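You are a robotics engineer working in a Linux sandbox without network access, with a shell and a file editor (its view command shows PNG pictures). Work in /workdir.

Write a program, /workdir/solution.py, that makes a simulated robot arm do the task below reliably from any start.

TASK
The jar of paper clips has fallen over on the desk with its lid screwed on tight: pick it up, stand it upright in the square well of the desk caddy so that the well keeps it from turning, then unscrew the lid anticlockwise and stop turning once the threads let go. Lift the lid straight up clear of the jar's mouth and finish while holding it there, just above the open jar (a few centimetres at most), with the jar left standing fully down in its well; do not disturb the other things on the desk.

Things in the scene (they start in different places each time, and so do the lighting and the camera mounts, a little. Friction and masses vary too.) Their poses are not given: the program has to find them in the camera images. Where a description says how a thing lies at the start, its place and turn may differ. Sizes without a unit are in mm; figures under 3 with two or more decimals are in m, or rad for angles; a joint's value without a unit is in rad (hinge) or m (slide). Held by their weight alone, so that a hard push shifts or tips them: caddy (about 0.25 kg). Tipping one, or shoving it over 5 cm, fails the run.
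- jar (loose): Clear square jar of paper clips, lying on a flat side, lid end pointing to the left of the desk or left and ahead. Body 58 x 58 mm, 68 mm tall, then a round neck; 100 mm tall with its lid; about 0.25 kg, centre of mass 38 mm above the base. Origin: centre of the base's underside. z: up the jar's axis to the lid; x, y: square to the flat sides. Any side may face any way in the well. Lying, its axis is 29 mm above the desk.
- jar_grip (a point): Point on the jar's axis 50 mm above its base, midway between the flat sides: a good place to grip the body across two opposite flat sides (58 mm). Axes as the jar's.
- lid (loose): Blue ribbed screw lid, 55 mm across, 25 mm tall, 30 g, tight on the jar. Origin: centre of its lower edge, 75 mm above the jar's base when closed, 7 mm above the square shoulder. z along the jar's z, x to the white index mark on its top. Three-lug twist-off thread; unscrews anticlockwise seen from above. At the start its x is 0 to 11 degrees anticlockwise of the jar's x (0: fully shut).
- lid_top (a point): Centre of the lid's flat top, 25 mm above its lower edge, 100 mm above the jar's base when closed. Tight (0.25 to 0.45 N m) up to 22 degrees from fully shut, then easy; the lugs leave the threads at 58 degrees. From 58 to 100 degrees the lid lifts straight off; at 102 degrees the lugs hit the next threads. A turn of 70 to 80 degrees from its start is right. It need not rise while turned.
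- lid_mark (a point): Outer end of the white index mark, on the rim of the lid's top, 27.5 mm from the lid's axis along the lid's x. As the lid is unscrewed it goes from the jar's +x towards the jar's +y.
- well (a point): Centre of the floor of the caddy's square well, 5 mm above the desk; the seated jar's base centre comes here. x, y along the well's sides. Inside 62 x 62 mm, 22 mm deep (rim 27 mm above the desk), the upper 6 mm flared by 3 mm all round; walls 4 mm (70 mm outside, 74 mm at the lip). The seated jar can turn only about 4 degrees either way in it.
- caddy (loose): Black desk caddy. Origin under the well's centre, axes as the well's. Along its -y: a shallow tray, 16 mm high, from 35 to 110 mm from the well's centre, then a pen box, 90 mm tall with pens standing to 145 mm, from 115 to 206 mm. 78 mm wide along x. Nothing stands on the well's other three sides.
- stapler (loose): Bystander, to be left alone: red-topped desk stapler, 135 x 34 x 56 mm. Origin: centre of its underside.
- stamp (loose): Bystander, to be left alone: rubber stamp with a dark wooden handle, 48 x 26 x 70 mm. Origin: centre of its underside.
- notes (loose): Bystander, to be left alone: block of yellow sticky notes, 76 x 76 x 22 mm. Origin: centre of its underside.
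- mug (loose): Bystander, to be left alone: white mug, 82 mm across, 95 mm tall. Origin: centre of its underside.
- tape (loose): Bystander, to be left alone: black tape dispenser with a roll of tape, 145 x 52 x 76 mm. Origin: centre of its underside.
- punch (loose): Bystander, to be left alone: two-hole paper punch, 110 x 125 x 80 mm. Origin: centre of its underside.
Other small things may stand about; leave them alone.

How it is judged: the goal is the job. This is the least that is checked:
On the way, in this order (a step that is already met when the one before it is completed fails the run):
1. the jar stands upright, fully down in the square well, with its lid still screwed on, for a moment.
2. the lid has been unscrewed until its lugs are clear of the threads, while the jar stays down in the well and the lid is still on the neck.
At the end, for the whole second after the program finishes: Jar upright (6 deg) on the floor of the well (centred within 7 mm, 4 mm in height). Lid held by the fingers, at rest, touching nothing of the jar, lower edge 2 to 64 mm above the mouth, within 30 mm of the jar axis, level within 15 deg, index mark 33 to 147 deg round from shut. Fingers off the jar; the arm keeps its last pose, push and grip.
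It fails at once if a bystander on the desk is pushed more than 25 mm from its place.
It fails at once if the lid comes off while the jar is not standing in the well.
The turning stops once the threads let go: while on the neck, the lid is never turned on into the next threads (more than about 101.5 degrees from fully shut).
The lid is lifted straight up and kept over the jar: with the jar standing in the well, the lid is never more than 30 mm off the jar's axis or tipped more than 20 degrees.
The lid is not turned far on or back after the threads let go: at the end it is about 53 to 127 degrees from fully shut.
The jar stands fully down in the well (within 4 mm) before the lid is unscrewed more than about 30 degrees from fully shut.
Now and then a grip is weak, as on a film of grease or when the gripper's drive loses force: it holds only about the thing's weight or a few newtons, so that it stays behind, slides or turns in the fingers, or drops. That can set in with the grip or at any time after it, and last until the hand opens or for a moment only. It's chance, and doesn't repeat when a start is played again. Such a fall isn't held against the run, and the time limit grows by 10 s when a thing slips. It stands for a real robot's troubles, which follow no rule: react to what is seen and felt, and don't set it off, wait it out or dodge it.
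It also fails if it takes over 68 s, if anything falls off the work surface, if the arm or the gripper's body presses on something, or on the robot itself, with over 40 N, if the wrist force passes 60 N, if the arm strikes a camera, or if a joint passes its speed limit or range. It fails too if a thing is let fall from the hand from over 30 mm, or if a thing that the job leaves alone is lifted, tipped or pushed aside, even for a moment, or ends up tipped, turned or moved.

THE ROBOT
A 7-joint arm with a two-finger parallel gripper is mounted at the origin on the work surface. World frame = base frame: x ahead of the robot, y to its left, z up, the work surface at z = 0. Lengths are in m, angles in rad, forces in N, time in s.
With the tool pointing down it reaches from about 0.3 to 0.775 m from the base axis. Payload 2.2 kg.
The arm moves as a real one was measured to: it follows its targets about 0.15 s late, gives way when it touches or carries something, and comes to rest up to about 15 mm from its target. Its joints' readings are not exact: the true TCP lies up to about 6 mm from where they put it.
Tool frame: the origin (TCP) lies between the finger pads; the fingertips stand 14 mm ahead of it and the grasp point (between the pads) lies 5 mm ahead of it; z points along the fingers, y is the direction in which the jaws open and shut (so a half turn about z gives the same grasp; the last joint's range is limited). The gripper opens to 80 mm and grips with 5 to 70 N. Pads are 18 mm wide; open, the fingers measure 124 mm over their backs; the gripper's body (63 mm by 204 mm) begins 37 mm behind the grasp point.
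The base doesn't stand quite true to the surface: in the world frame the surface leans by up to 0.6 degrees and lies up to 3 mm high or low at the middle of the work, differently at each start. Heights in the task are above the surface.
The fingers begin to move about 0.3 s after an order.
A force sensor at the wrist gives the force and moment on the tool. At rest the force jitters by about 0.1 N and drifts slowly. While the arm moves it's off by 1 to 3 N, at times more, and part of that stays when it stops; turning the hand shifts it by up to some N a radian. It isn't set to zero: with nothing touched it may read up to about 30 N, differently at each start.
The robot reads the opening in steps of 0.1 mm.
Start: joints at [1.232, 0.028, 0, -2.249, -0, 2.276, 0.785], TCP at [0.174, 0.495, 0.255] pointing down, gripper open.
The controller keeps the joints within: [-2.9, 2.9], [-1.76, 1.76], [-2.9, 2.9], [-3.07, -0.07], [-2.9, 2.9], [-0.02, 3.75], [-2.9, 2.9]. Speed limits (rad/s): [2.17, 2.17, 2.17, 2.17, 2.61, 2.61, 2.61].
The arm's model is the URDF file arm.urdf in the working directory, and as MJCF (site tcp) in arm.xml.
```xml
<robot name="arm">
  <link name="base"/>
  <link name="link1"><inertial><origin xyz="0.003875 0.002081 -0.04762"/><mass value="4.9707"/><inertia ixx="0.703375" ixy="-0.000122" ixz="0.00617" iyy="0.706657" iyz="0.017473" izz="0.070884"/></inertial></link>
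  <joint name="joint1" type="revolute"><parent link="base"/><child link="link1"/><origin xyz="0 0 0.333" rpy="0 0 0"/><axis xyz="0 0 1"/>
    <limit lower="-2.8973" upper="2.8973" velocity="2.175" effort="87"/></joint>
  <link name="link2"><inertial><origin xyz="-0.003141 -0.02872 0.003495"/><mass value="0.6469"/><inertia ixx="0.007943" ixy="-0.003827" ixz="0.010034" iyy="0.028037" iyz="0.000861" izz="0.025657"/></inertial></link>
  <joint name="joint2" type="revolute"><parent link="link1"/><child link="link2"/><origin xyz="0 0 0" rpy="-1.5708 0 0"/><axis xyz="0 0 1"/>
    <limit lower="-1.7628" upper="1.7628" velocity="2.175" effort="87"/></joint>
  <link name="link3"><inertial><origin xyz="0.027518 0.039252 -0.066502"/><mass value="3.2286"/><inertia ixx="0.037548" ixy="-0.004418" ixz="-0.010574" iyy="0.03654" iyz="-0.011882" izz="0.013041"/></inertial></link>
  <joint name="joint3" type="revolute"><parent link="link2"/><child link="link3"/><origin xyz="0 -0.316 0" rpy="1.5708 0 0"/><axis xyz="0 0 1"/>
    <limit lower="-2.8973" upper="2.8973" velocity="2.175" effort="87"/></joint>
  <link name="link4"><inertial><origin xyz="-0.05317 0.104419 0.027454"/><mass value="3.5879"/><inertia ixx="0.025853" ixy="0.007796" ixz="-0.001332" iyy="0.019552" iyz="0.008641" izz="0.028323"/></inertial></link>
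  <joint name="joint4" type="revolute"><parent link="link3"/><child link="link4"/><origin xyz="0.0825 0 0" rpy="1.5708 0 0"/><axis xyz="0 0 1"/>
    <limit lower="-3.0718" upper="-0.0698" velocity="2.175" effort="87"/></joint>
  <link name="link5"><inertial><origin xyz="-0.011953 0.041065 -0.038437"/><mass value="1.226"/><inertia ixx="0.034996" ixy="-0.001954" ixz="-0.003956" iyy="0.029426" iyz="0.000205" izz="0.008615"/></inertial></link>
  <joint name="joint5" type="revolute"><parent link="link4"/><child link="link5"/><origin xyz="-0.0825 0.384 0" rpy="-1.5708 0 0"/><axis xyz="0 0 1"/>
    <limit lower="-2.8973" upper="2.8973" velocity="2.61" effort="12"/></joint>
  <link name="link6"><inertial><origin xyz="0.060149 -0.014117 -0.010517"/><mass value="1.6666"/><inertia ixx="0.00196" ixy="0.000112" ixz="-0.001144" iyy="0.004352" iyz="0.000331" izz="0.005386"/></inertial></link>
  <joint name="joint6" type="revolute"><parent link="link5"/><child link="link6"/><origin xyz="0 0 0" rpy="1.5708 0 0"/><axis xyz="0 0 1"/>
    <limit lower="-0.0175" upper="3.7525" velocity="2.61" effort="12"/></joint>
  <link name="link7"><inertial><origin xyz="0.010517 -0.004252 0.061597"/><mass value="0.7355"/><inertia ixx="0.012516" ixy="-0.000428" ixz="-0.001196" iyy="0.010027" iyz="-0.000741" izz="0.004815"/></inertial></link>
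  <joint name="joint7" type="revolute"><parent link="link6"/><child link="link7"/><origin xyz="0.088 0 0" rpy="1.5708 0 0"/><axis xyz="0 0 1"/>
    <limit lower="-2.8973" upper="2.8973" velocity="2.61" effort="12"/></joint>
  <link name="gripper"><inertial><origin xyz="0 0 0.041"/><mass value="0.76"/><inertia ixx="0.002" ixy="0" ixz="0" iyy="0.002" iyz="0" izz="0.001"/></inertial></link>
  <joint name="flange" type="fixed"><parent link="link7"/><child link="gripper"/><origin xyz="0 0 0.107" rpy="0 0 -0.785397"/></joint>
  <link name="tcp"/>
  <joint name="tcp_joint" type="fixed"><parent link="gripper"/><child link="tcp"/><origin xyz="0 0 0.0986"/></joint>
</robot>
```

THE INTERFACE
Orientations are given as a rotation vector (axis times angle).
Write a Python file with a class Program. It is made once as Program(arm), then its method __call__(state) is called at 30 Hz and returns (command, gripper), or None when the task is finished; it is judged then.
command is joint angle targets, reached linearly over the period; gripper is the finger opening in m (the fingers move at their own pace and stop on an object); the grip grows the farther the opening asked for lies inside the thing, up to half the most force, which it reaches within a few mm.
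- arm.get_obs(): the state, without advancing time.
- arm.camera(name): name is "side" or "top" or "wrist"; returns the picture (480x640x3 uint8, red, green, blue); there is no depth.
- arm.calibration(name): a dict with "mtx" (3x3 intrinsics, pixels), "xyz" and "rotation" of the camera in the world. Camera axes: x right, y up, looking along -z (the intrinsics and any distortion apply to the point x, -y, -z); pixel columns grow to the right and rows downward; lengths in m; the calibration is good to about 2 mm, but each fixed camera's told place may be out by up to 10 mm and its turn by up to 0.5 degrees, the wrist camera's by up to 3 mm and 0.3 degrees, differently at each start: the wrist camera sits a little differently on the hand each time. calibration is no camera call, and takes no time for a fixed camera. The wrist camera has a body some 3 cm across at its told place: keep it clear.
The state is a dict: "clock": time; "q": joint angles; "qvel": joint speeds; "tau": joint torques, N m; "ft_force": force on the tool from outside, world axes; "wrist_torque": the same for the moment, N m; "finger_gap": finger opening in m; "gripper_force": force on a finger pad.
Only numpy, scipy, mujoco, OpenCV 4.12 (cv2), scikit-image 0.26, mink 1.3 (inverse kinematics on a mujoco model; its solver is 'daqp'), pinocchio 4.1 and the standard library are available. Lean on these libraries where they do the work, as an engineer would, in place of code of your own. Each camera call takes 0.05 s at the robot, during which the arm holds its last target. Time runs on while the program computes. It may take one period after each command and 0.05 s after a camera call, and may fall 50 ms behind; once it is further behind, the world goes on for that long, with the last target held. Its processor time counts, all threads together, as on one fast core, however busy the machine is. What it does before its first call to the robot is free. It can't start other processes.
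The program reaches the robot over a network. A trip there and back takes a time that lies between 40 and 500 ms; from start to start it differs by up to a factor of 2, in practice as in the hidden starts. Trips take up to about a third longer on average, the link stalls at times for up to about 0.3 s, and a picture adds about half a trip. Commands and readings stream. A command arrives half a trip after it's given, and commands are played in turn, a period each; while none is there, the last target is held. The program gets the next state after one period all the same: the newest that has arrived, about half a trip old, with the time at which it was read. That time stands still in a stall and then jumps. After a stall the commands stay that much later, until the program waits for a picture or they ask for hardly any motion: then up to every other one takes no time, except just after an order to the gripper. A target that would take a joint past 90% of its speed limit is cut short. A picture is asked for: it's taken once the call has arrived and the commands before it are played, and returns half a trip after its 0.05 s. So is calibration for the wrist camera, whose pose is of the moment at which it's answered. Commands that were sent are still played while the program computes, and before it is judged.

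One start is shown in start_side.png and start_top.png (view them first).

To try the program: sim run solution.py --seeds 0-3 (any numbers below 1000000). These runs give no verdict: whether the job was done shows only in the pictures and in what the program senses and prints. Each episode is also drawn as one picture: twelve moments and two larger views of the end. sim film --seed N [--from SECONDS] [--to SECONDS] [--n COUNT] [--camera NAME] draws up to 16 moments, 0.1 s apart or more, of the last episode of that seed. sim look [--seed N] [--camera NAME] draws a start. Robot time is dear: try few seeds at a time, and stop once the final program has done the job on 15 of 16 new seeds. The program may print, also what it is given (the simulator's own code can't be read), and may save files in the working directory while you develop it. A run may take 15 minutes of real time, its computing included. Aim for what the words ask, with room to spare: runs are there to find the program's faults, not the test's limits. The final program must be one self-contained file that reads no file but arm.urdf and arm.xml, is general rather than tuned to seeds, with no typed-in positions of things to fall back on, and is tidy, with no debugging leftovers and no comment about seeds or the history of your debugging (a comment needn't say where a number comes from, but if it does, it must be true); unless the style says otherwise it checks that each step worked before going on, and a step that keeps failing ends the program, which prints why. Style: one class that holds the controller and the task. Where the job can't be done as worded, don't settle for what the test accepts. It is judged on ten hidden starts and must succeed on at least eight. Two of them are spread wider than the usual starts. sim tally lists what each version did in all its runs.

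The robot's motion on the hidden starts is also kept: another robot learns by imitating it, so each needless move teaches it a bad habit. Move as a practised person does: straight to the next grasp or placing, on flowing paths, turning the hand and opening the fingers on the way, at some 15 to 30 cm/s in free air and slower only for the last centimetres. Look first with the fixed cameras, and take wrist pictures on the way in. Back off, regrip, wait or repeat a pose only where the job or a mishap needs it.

View /workdir/start_side.png

View /workdir/start_top.png

```bash
cd /workdir; ls -la; cat arm.xml; sim --help; sim run --help; sim look --help; sim film --help; nproc
```

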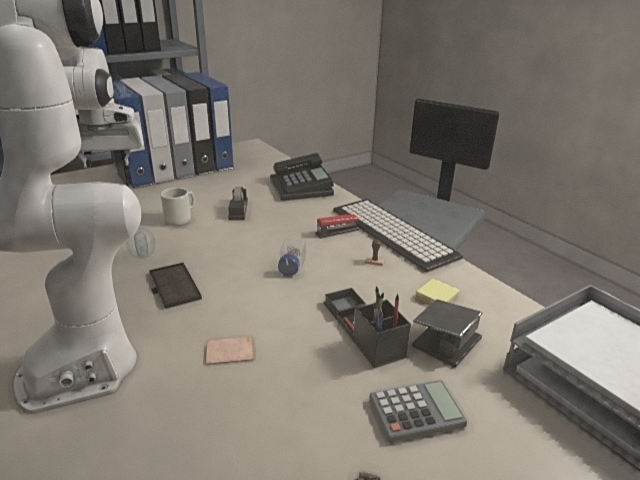

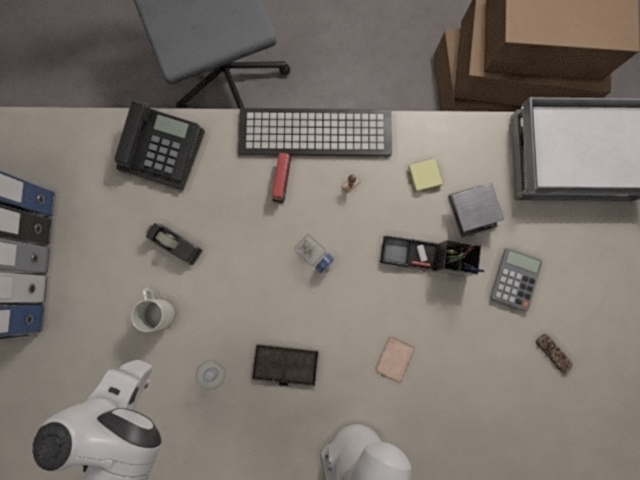

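```text
total 796
drwxr-xr-x  3 agent agent   4096 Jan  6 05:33 .
drwxr-xr-x 23 root  root    4096 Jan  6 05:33 ..
-rw-r--r--  1 agent agent   3571 Jan  1  1970 arm.urdf
-rw-r--r--  1 agent agent   2543 Jan  1  1970 arm.xml
drwxr-xr-x  2 agent agent   4096 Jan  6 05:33 pics
-rw-r--r--  1 agent agent 410470 Jan  1  1970 start_side.png
-rw-r--r--  1 agent agent 377659 Jan  1  1970 start_top.png
<mujoco model="arm">
  <compiler angle="radian" eulerseq="XYZ"/>
  <worldbody>
    <body name="link1" pos="0 0 0.333" euler="0 0 0">
      <joint name="joint1" axis="0 0 1" range="-2.8973 2.8973" armature="0.135"/>
      <inertial pos="0.003875 0.002081 -0.04762" mass="4.9707" fullinertia="0.703375 0.706657 0.070884 -0.000122 0.00617 0.017473"/>
      <body name="link2" pos="0 0 0" euler="-1.5708 0 0">
        <joint name="joint2" axis="0 0 1" range="-1.7628 1.7628" armature="0.271"/>
        <inertial pos="-0.003141 -0.02872 0.003495" mass="0.6469" fullinertia="0.007943 0.028037 0.025657 -0.003827 0.010034 0.000861"/>
        <body name="link3" pos="0 -0.316 0" euler="1.5708 0 0">
          <joint name="joint3" axis="0 0 1" range="-2.8973 2.8973" armature="0.0984"/>
          <inertial pos="0.027518 0.039252 -0.066502" mass="3.2286" fullinertia="0.037548 0.03654 0.013041 -0.004418 -0.010574 -0.011882"/>
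          <body name="link4" pos="0.0825 0 0" euler="1.5708 0 0">
            <joint name="joint4" axis="0 0 1" range="-3.0718 -0.0698" armature="0.0771"/>
            <inertial pos="-0.05317 0.104419 0.027454" mass="3.5879" fullinertia="0.025853 0.019552 0.028323 0.007796 -0.001332 0.008641"/>
            <body name="link5" pos="-0.0825 0.384 0" euler="-1.5708 0 0">
              <joint name="joint5" axis="0 0 1" range="-2.8973 2.8973" armature="0.0378"/>
              <inertial pos="-0.011953 0.041065 -0.038437" mass="1.226" fullinertia="0.034996 0.029426 0.008615 -0.001954 -0.003956 0.000205"/>
              <body name="link6" pos="0 0 0" euler="1.5708 0 0">
                <joint name="joint6" axis="0 0 1" range="-0.0175 3.7525" armature="0.0402"/>
                <inertial pos="0.060149 -0.014117 -0.010517" mass="1.6666" fullinertia="0.00196 0.004352 0.005386 0.000112 -0.001144 0.000331"/>
                <body name="link7" pos="0.088 0 0" euler="1.5708 0 0">
                  <joint name="joint7" axis="0 0 1" range="-2.8973 2.8973" armature="0.0228"/>
                  <inertial pos="0.010517 -0.004252 0.061597" mass="0.7355" fullinertia="0.012516 0.010027 0.004815 -0.000428 -0.001196 -0.000741"/>
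                  <body name="gripper" pos="0 0 0.107" euler="0 0 -0.785397">
                    <inertial pos="0 0 0.041" mass="0.76" diaginertia="0.002 0.002 0.001"/>
                    <site name="tcp" pos="0 0 0.0986"/>
                  </body>
                </body>
              </body>
            </body>
          </body>
        </body>
      </body>
    </body>
  </worldbody>
</mujoco>usage: sim [-h] {run,look,film,tally} ...

positional arguments:
  {run,look,film,tally}

options:
  -h, --help            show this help message and exit
usage: sim run [-h] [--seeds SEEDS] [--film] program

positional arguments:
  program

options:
  -h, --help     show this help message and exit
  --seeds SEEDS
  --film
usage: sim look [-h] [--seed SEED] [--camera CAMERA]

options:
  -h, --help       show this help message and exit
  --seed SEED
  --camera CAMERA
usage: sim film [-h] [--seed SEED] [--from START] [--to STOP] [--n N]
                [--camera CAMERA]

options:
  -h, --help       show this help message and exit
  --seed SEED
  --from START
  --to STOP
  --n N
  --camera CAMERA
4
```

```bash
cd /workdir; for s in 0 1 2 3 4 5; do sim look --seed $s --camera top; done; sim look --seed 0 --camera wrist; sim look --seed 0;  ls pics; sim tally; python -c "import matplotlib; print(matplotlib.__version__)"; which python python3
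```

```text
picture: /workdir/pics/look_1.png
picture: /workdir/pics/look_2.png
picture: /workdir/pics/look_3.png
picture: /workdir/pics/look_4.png
picture: /workdir/pics/look_5.png
picture: /workdir/pics/look_6.png
picture: /workdir/pics/look_7.png
picture: /workdir/pics/look_8.png
look_1.png
look_2.png
look_3.png
look_4.png
look_5.png
look_6.png
look_7.png
look_8.png
no runs yet
/bin/python
/bin/python3
Traceback (most recent call last):
  File "<string>", line 1, in <module>
    import matplotlib; print(matplotlib.__version__)
    ^^^^^^^^^^^^^^^^^
ModuleNotFoundError: No module named 'matplotlib'
```

```bash
cd /workdir; cat > mont.py <<'E'
import cv2,sys,numpy as np
def mont(fs,cols,out,scale=1):
    ims=[cv2.imread(f) if isinstance(f,str) else f for f in fs]
    ims=[cv2.resize(i,None,fx=scale,fy=scale,interpolation=cv2.INTER_AREA if scale<1 else cv2.INTER_CUBIC) for i in ims]
    while len(ims)%cols: ims.append(ims[0]*0)
    cv2.imwrite(out,np.vstack([np.hstack(ims[i:i+cols]) for i in range(0,len(ims),cols)]))
if __name__=='__main__': mont(sys.argv[4:],int(sys.argv[2]),sys.argv[1],float(sys.argv[3]))
E
python mont.py m.png 3 1 pics/look_[1-6].png; python -c "
import cv2
for i in range(1,9): print(cv2.imread(f'pics/look_{i}.png').shape)"
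```

View /workdir/m.png

View /workdir/pics/look_7.png

```text
(480, 640, 3)
(480, 640, 3)
(480, 640, 3)
(480, 640, 3)
(480, 640, 3)
(480, 640, 3)
(480, 640, 3)
(480, 640, 3)
```

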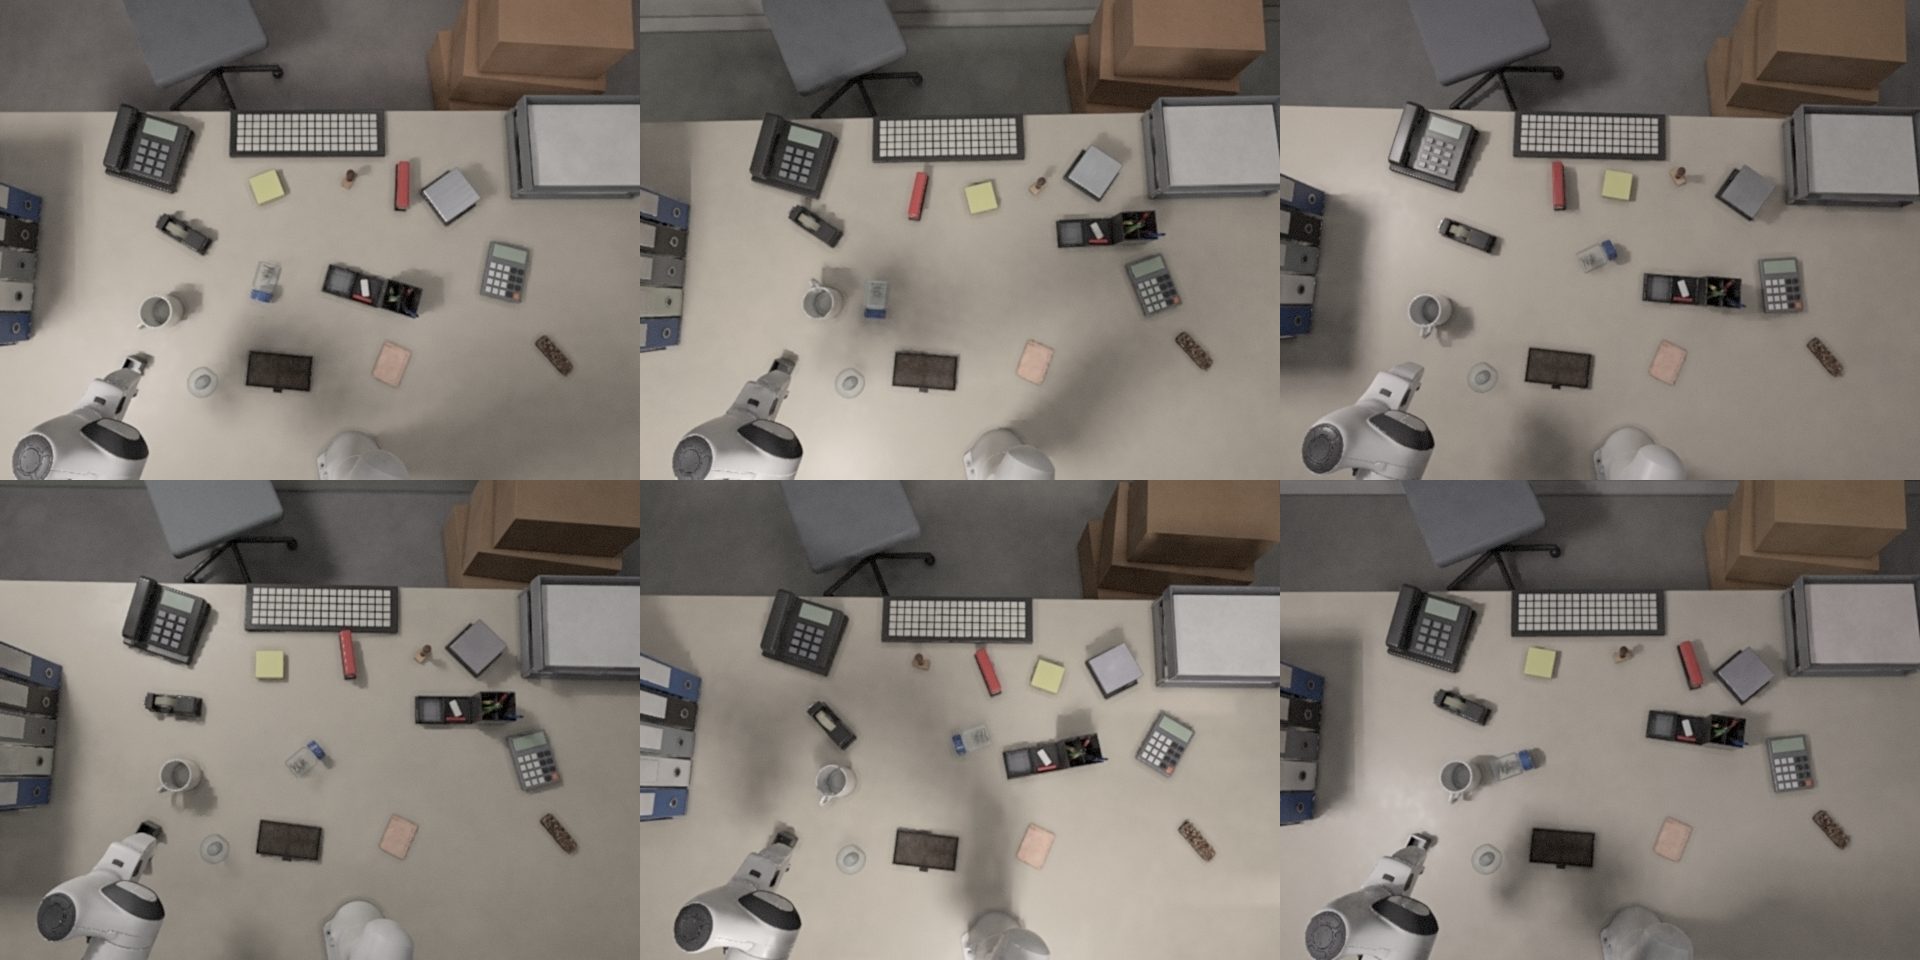

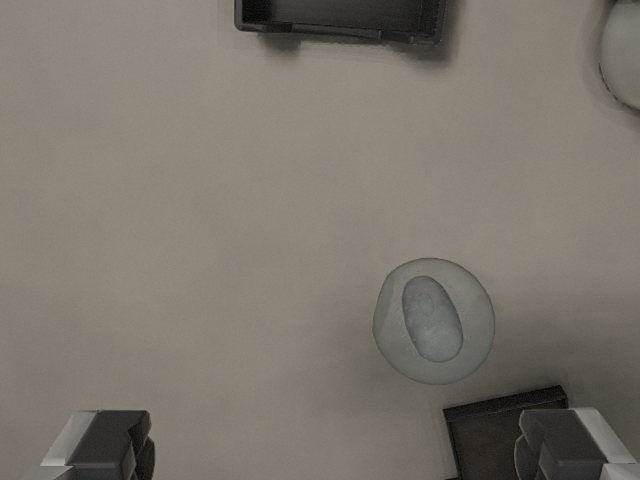

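```bash
cd /workdir; mkdir -p d; cat > probe.py <<'E'
import numpy as np, pickle, time, os, glob
class Program:
    def __init__(s, arm):
        s.arm=arm
    def __call__(s, st):
        a=s.arm; out={'st':st}
        print(st)
        for n in ['top','side','wrist']:
            out[n]=a.camera(n); print(a.get_obs()['clock'])
            out[n+'_cal']=a.calibration(n); print(n,out[n+'_cal'],a.get_obs()['clock'])
        pickle.dump(out,open('d/probe_%d.pkl'%len(glob.glob('d/probe*')),'wb'))
        return None
E
time sim run probe.py --seeds 0-1; ls d pics
for s in $(seq 6 29); do sim look --seed $s --camera top; done | tail -1
```

```text
seed 0: ran (2.03 s)
  peaks (forces smoothed over 0.04 s; joint_speed as a share of its limit): {'wrist_N': 0.04, 'joint_speed': 0.0}
  printed:
    {'clock': 0.0, 'q': array([ 1.23188022e+00,  3.12438848e-02,  1.37988116e-04, -2.24822585e+00,
           -3.32461927e-07,  2.27629056e+00,  7.85437447e-01]), 'qvel': array([-7.81062858e-04, -3.98354417e-04, -7.16250593e-04, -6.28807425e-04,
            3.93969687e-04,  1.12794121e-03,  3.69146875e-05]), 'tau': array([-6.99635510e-02, -3.02204822e+01, -2.08955334e-02,  2.13196114e+01,
            4.73230224e-01,  2.39186581e+00, -3.99331599e-02]), 'ft_force': array([  6.96199289,  13.44819512, -22.53001568]), 'wrist_torque': array([ 0.33423063, -0.42738276, -0.15305728]), 'gripper_force': 0.0, 'finger_gap': 0.080464}
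    0.15
    top {'mtx': array([[436.02318543,   0.        , 321.5465162 ],
           [  0.        , 436.02318543, 239.58863209],
           [  0.        ,   0.        ,   1.        ]]), 'xyz': array([0.40524713, 0.07741198, 1.19748742]), 'rotation': array([ 0.11610898, -0.11098977, -1.5782494 ])} 0.15
    0.3833
    side {'mtx': array([[507.80933331,   0.        , 317.47817716],
           [  0.        , 507.80933331, 243.12685954],
           [  0.        ,   0.        ,   1.        ]]), 'xyz': array([-0.04655173, -0.89627435,  0.70649115]), 'rotation': array([ 1.03260855, -0.29835756, -0.50513783])} 0.3833
    0.575
    wrist {'mtx': array([[524.14966587,   0.        , 316.71782997],
           [  0.        , 524.14966587, 237.29941191],
           [  0.        ,   0.        ,   1.        ]]), 'xyz': array([0.19898885, 0.5738987 , 0.33033986]), 'rotation': array([-0.37913069,  0.06610817, -0.33386712])} 0.675
seed 1: ran (2.17 s)
  peaks (forces smoothed over 0.04 s; joint_speed as a share of its limit): {'wrist_N': 0.06, 'joint_speed': 0.0}
  printed:
    {'clock': 0.0, 'q': array([ 1.23190657e+00,  3.12772004e-02,  1.04639762e-04, -2.24824778e+00,
            6.43491485e-06,  2.27635827e+00,  7.85390050e-01]), 'qvel': array([-6.85400362e-04,  8.42739501e-04,  7.51344820e-04,  1.42155247e-03,
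            8.24624902e-04,  3.76964676e-04,  2.88562031e-05]), 'tau': array([ -0.24343645, -30.02453403,  -0.18409148,  21.42200416,
             0.48800018,   2.41154917,  -0.0402662 ]), 'ft_force': array([  2.02123698, -12.77261223,  -5.80837563]), 'wrist_torque': array([-0.14413301,  0.04201406, -0.15317771]), 'gripper_force': 0.0, 'finger_gap': 0.080464}
    0.175
    top {'mtx': array([[436.02318543,   0.        , 321.5465162 ],
           [  0.        , 436.02318543, 239.58863209],
           [  0.        ,   0.        ,   1.        ]]), 'xyz': array([0.39175465, 0.09650663, 1.21469162]), 'rotation': array([ 0.11625171, -0.11136536, -1.58829978])} 0.175
    0.375
    side {'mtx': array([[507.80933331,   0.        , 317.47817716],
           [  0.        , 507.80933331, 243.12685954],
           [  0.        ,   0.        ,   1.        ]]), 'xyz': array([-0.04132393, -0.87767619,  0.73058181]), 'rotation': array([ 1.01735572, -0.27381568, -0.54161419])} 0.375
    0.6583
    wrist {'mtx': array([[524.14966587,   0.        , 316.71782997],
           [  0.        , 524.14966587, 237.29941191],
           [  0.        ,   0.        ,   1.        ]]), 'xyz': array([0.1989853 , 0.57390169, 0.33033619]), 'rotation': array([-0.37913578,  0.06610853, -0.33386431])} 0.7833
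2 run
d:
probe_0.pkl
probe_1.pkl

pics:
look_1.png
look_2.png
look_3.png
look_4.png
look_5.png
look_6.png
look_7.png
look_8.png
picture: /workdir/pics/look_32.png

real	0m3.643s
user	0m0.025s
sys	0m0.000s
```

```bash
cd /workdir; python - <<'E'
import cv2
from mont import mont
ims=[]
for i in range(9,33):
    im=cv2.imread(f'pics/look_{i}.png')[140:400,120:560].copy(); cv2.putText(im,str(i-3),(3,20),0,.7,(0,0,255),2); ims.append(im)
mont(ims,4,'m.png')
import pickle
d=pickle.load(open('d/probe_0.pkl','rb'))
mont([d['top'][220:340,230:440,::-1]],1,'m2.png',6)
E
```

View /workdir/m.png

View /workdir/m2.png

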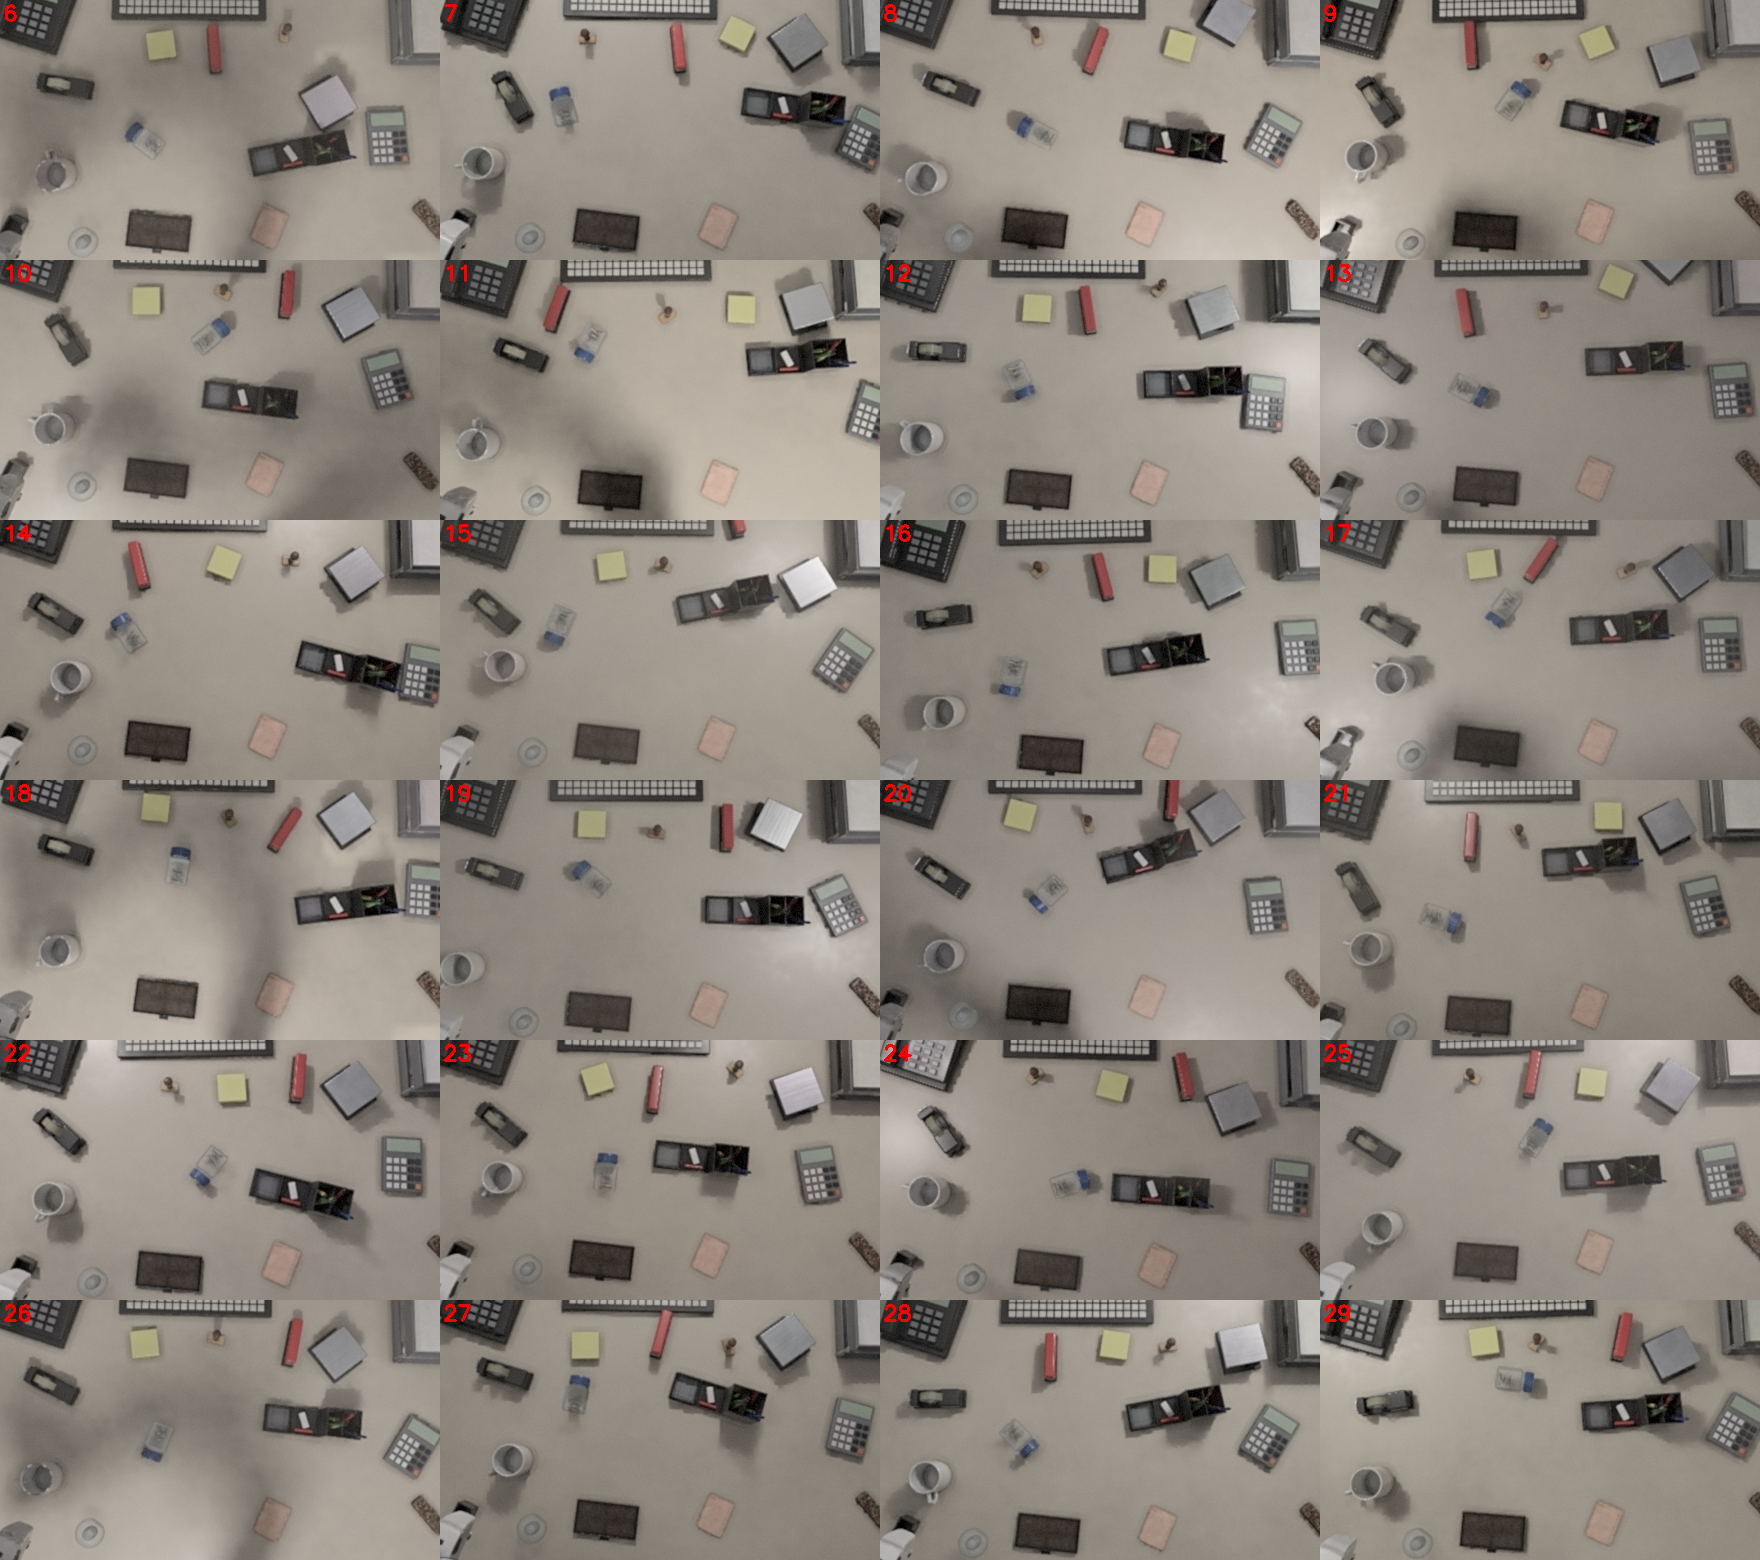

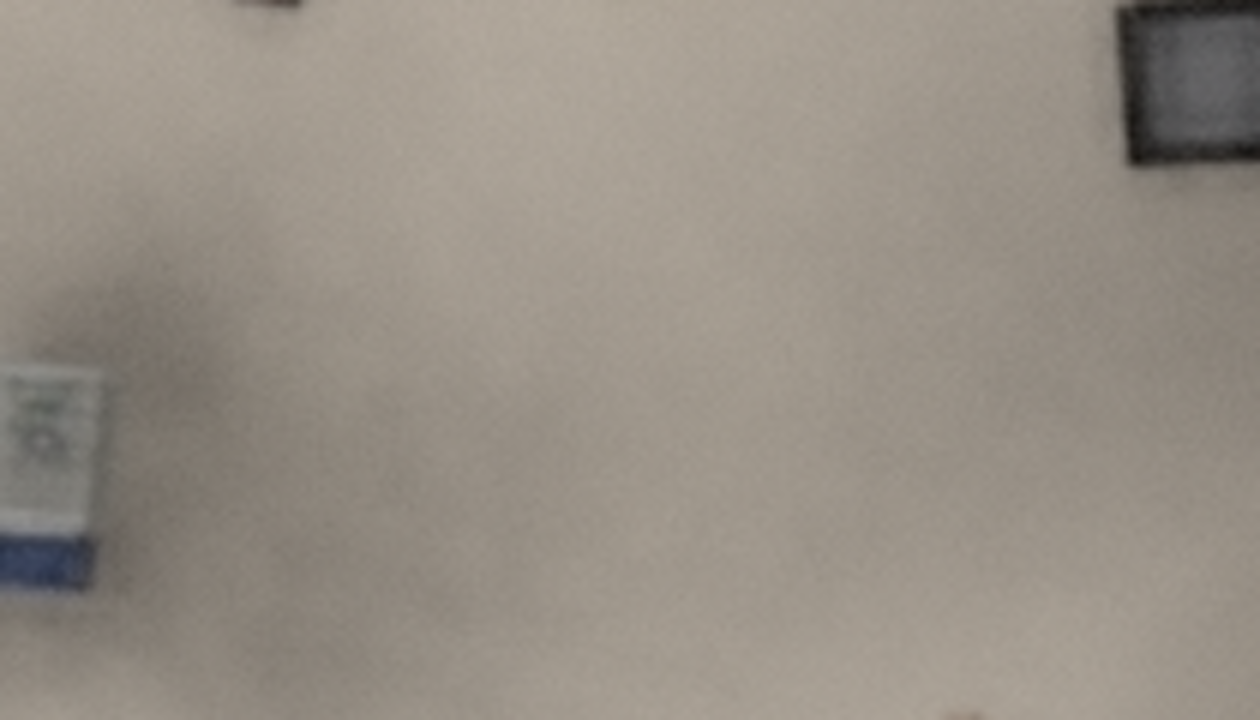

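```bash
cd /workdir; cat > kin.py <<'E'
import numpy as np, mujoco, pickle, time
from scipy.spatial.transform import Rotation as Rot
m=mujoco.MjModel.from_xml_path('arm.xml'); d=mujoco.MjData(m)
lo,hi=m.jnt_range.T
def fk(q):
    d.qpos[:]=q; mujoco.mj_kinematics(m,d); mujoco.mj_comPos(m,d)
    return d.site_xpos[0].copy(), d.site_xmat[0].reshape(3,3).copy()
def ik(p,R,q,n=150):
    q=q.copy(); J=np.zeros((6,7)); mid=(lo+hi)/2; half=(hi-lo)/2
    for i in range(n):
        pp,RR=fk(q); mujoco.mj_jacSite(m,d,J[:3],J[3:],0)
        e=np.r_[p-pp,Rot.from_matrix(R@RR.T).as_rotvec()]
        Ji=J.T@np.linalg.inv(J@J.T+1e-4*np.eye(6))
        u=(q-mid)/half
        g=-u**9*.5; g[2]-=.05*q[2]
        dq=Ji@e+(np.eye(7)-Ji@J)@g*(i<n-10)
        q=np.clip(q+dq*min(1,.3/np.abs(dq).max()),lo+.05,hi-.05)
    return q,np.linalg.norm(e)
if __name__=='__main__':
    np.set_printoptions(precision=3,suppress=True,linewidth=150)
    D=pickle.load(open('d/probe_0.pkl','rb')); p,R=fk(D['st']['q']); c=D['wrist_cal']
    print(p,R); print(R.T@(c['xyz']-p), R.T@Rot.from_rotvec(c['rotation']).as_matrix())
    c=D['top_cal'];Rc=Rot.from_rotvec(c['rotation']).as_matrix()
    for uv in [(230,215),(350,215),(230,320),(350,320),(440,230),(340,300)]:
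        r=Rc@(np.linalg.inv(c['mtx'])@[*uv,1]*[1,-1,-1]); print(uv,c['xyz']+r*(.03-c['xyz'][2])/r[2])
    Z=np.array([0,0,1.])
    for P in [(.42,.2),(.62,.25),(.64,.05)]:
      for h in range(0,360,30):
        a=np.array([np.cos(np.radians(h)),np.sin(np.radians(h)),0]); th=np.radians(45)
        z=-np.cos(th)*Z-np.sin(th)*a; x=-np.cos(th)*a+np.sin(th)*Z
        R=np.c_[x,np.cross(z,x),z]; best=[]
        for q7 in (-2,0,2):
            q,e=ik(np.r_[P,.03],R,np.array([.3,.3,0,-2,0,2.3,q7])); best.append((e>1e-3,np.abs((q-(lo+hi)/2)/(hi-lo)*2).max(),q))
        b=min(best,key=lambda t:t[:2]); print(P,h,b[0],round(b[1],2),b[2])
    for P in [(.42,0),(.42,-.2),(.62,0),(.6,-.22)]:
      for h in (0,70,110,160,200):
        a=np.array([np.cos(np.radians(h)),np.sin(np.radians(h)),0]); th=np.radians(45)
        z=-np.cos(th)*Z-np.sin(th)*a; x=np.cos(th)*a-np.sin(th)*Z
        R=np.c_[x,np.cross(z,x),z]; best=[]
        for q7 in (-2,0,2):
            q,e=ik(np.r_[P,.1],R,np.array([0,.3,0,-2,0,2.3,q7])); best.append((e>1e-3,np.abs((q-(lo+hi)/2)/(hi-lo)*2).max(),q))
        b=min(best,key=lambda t:t[:2]); print('place',P,h,b[0],round(b[1],2),b[2])
E
python kin.py
mkdir -p looks; for s in $(seq 0 79); do for c in top side; do f=$(sim look --seed $s --camera $c | sed 's/picture: //'); mv $f looks/${c}_$s.png; done; done; for s in $(seq 0 39); do f=$(sim look --seed $s --camera wrist | sed 's/picture: //'); mv $f looks/wrist_$s.png; done
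```

```text
[0.174 0.495 0.253] [[ 0.332  0.943 -0.001]
 [ 0.943 -0.332 -0.003]
 [-0.003 -0.    -1.   ]]
[ 0.082 -0.003 -0.078] [[ 0.001  0.929  0.371]
 [ 1.    -0.001  0.001]
 [ 0.001  0.371 -0.929]]
(230, 215) [0.638 0.351 0.03 ]
(350, 215) [0.631 0.018 0.03 ]
(230, 320) [0.352 0.348 0.03 ]
(350, 320) [0.345 0.027 0.03 ]
(440, 230) [ 0.584 -0.228  0.03 ]
(340, 300) [0.399 0.052 0.03 ]
(0.42, 0.2) 0 False 0.71 [ 0.127  0.715  0.233 -1.901  0.107  1.856 -2.063]
(0.42, 0.2) 30 False 0.76 [ 0.082  0.778  0.408 -1.838 -0.303  1.744 -2.197]
(0.42, 0.2) 60 False 0.81 [-0.008  0.819  0.621 -1.897 -0.729  1.682 -2.339]
(0.42, 0.2) 90 False 0.87 [-0.092  0.81   0.769 -2.061 -1.122  1.699 -2.51 ]
(0.42, 0.2) 120 False 0.77 [ 1.973  1.272 -1.052 -2.349  0.727  2.56   2.235]
(0.42, 0.2) 150 False 0.7 [ 1.837  1.099 -0.818 -2.472  1.112  3.194  1.499]
(0.42, 0.2) 180 False 0.88 [ 2.103  1.43  -1.01  -2.42   2.564  2.715 -0.077]
(0.42, 0.2) 210 False 0.96 [ 1.788  0.977 -1.025 -2.54   2.772  2.366 -1.201]
(0.42, 0.2) 240 False 0.78 [ 0.499  0.429 -0.121 -2.469  2.247  2.498 -2.038]
(0.42, 0.2) 270 False 0.63 [-0.998  1.104  0.927 -2.504 -0.632  3.038 -0.471]
(0.42, 0.2) 300 False 0.65 [ 0.071  0.542  0.166 -2.254  0.92   2.266 -1.88 ]
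(0.42, 0.2) 330 False 0.67 [ 0.135  0.63   0.131 -2.06   0.504  2.029 -1.949]
(0.62, 0.25) 0 True 0.84 [ 0.247  1.485  0.228 -0.413  0.019  1.147 -1.993]
(0.62, 0.25) 30 True 0.86 [ 0.418  1.503 -0.017 -0.356 -0.07   1.08  -2.479]
(0.62, 0.25) 60 True 0.98 [ 0.498  1.478  0.062 -0.432 -0.45   1.222 -2.847]
(0.62, 0.25) 90 False 0.93 [ 1.213  1.479 -1.106 -1.222  0.498  1.805  2.688]
(0.62, 0.25) 120 False 0.82 [ 1.384  1.339 -1.018 -1.655  0.365  2.41   2.362]
(0.62, 0.25) 150 False 0.7 [ 1.377  1.225 -0.908 -1.919  0.392  3.007  1.914]
(0.62, 0.25) 180 False 0.78 [ 1.328  1.237 -0.845 -1.715  2.27   3.029 -0.328]
(0.62, 0.25) 210 False 0.85 [ 0.898  0.868 -0.486 -1.803  2.449  2.785 -1.402]
(0.62, 0.25) 240 False 0.61 [ 0.32   0.768  0.045 -1.825  1.77   2.687 -1.56 ]
(0.62, 0.25) 270 False 0.5 [-0.123  0.883  0.444 -1.754  0.849  2.544 -1.362]
(0.62, 0.25) 300 False 0.55 [ 0.196  0.973  0.019 -1.414  0.792  1.952 -1.574]
(0.62, 0.25) 330 False 0.7 [ 0.211  1.233  0.037 -0.899  0.474  1.516 -1.725]
(0.64, 0.05) 0 True 0.78 [ 0.029  1.367  0.09  -0.615 -0.032  1.197 -2.271]
(0.64, 0.05) 30 False 0.9 [ 0.028  1.416  0.421 -0.582 -0.64   1.184 -2.609]
(0.64, 0.05) 60 False 0.95 [-0.218  1.254  0.778 -1.152 -1.183  1.359 -2.743]
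(0.64, 0.05) 90 False 0.85 [ 1.114  1.381 -1.07  -1.626  0.455  2.203  2.468]
(0.64, 0.05) 120 False 0.73 [ 1.17   1.262 -0.976 -1.934  0.413  2.801  2.102]
(0.64, 0.05) 150 False 0.77 [ 0.897  1.124 -0.945 -1.68  -2.19   3.32  -2.183]
(0.64, 0.05) 180 False 0.87 [ 1.067  1.135 -0.907 -1.916  2.533  2.716 -0.87 ]
(0.64, 0.05) 210 False 0.75 [ 0.121  0.718 -0.034 -1.903  2.163  2.759 -1.71 ]
(0.64, 0.05) 240 False 0.54 [-0.066  0.737  0.061 -1.885  1.456  2.506 -1.575]
(0.64, 0.05) 270 False 0.53 [-0.241  0.844  0.183 -1.694  0.851  2.219 -1.535]
(0.64, 0.05) 300 False 0.58 [-0.144  1.007  0.073 -1.336  0.571  1.791 -1.687]
(0.64, 0.05) 330 False 0.71 [-0.069  1.25   0.066 -0.852  0.287  1.395 -1.912]
place (0.42, 0) 0 False 0.33 [ 0.017  0.472 -0.017 -2.066  0.007  1.752  0.78 ]
place (0.42, 0) 70 False 0.52 [ 0.219  0.323  0.009 -2.347 -0.73   2.041  0.346]
place (0.42, 0) 110 False 0.68 [ 0.195  0.187  0.007 -2.587 -1.351  2.341  0.267]
place (0.42, 0) 160 False 0.87 [-0.128  0.123  0.142 -2.667 -2.535  2.663  0.482]
place (0.42, 0) 200 False 0.86 [-1.884  1.33   1.156 -2.686 -2.495  2.603 -1.44 ]
place (0.42, -0.2) 0 False 0.31 [-0.335  0.551 -0.011 -1.931 -0.24   1.724  0.57 ]
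place (0.42, -0.2) 70 False 0.54 [-0.232  0.317 -0.001 -2.374 -1.072  2.215  0.214]
place (0.42, -0.2) 110 False 0.64 [-0.324  0.218 -0.033 -2.538 -1.857  2.552  0.253]
place (0.42, -0.2) 160 False 0.89 [-2.109  1.163  1.233 -2.608 -2.582  2.466 -0.911]
place (0.42, -0.2) 200 False 0.64 [-0.547  0.219  0.011 -2.537  1.836  2.541  1.324]
place (0.62, 0) 0 False 0.64 [ 0.001  1.121 -0.002 -0.888  0.001  1.224  0.785]
place (0.62, 0) 70 False 0.44 [ 0.198  0.767 -0.021 -1.579 -0.666  1.818  0.092]
place (0.62, 0) 110 False 0.4 [ 0.172  0.571 -0.032 -1.962 -1.163  2.307 -0.066]
place (0.62, 0) 160 False 0.76 [-0.131  0.517  0.098 -2.044 -2.207  2.832  0.058]
place (0.62, 0) 200 False 0.76 [ 0.122  0.517 -0.088 -2.043  2.208  2.835  1.508]
place (0.6, -0.22) 0 False 0.69 [-0.272  1.214 -0.013 -0.724 -0.201  1.181  0.501]
place (0.6, -0.22) 70 False 0.4 [-0.164  0.703 -0.013 -1.714 -0.885  2.04  -0.037]
place (0.6, -0.22) 110 False 0.51 [-0.221  0.558 -0.066 -1.997 -1.464  2.558 -0.117]
place (0.6, -0.22) 160 False 0.83 [-1.19   0.785  0.774 -1.979 -2.411  2.829 -0.449]
place (0.6, -0.22) 200 False 0.58 [-0.41   0.546  0.029 -2.013  1.67   2.658  1.667]
```

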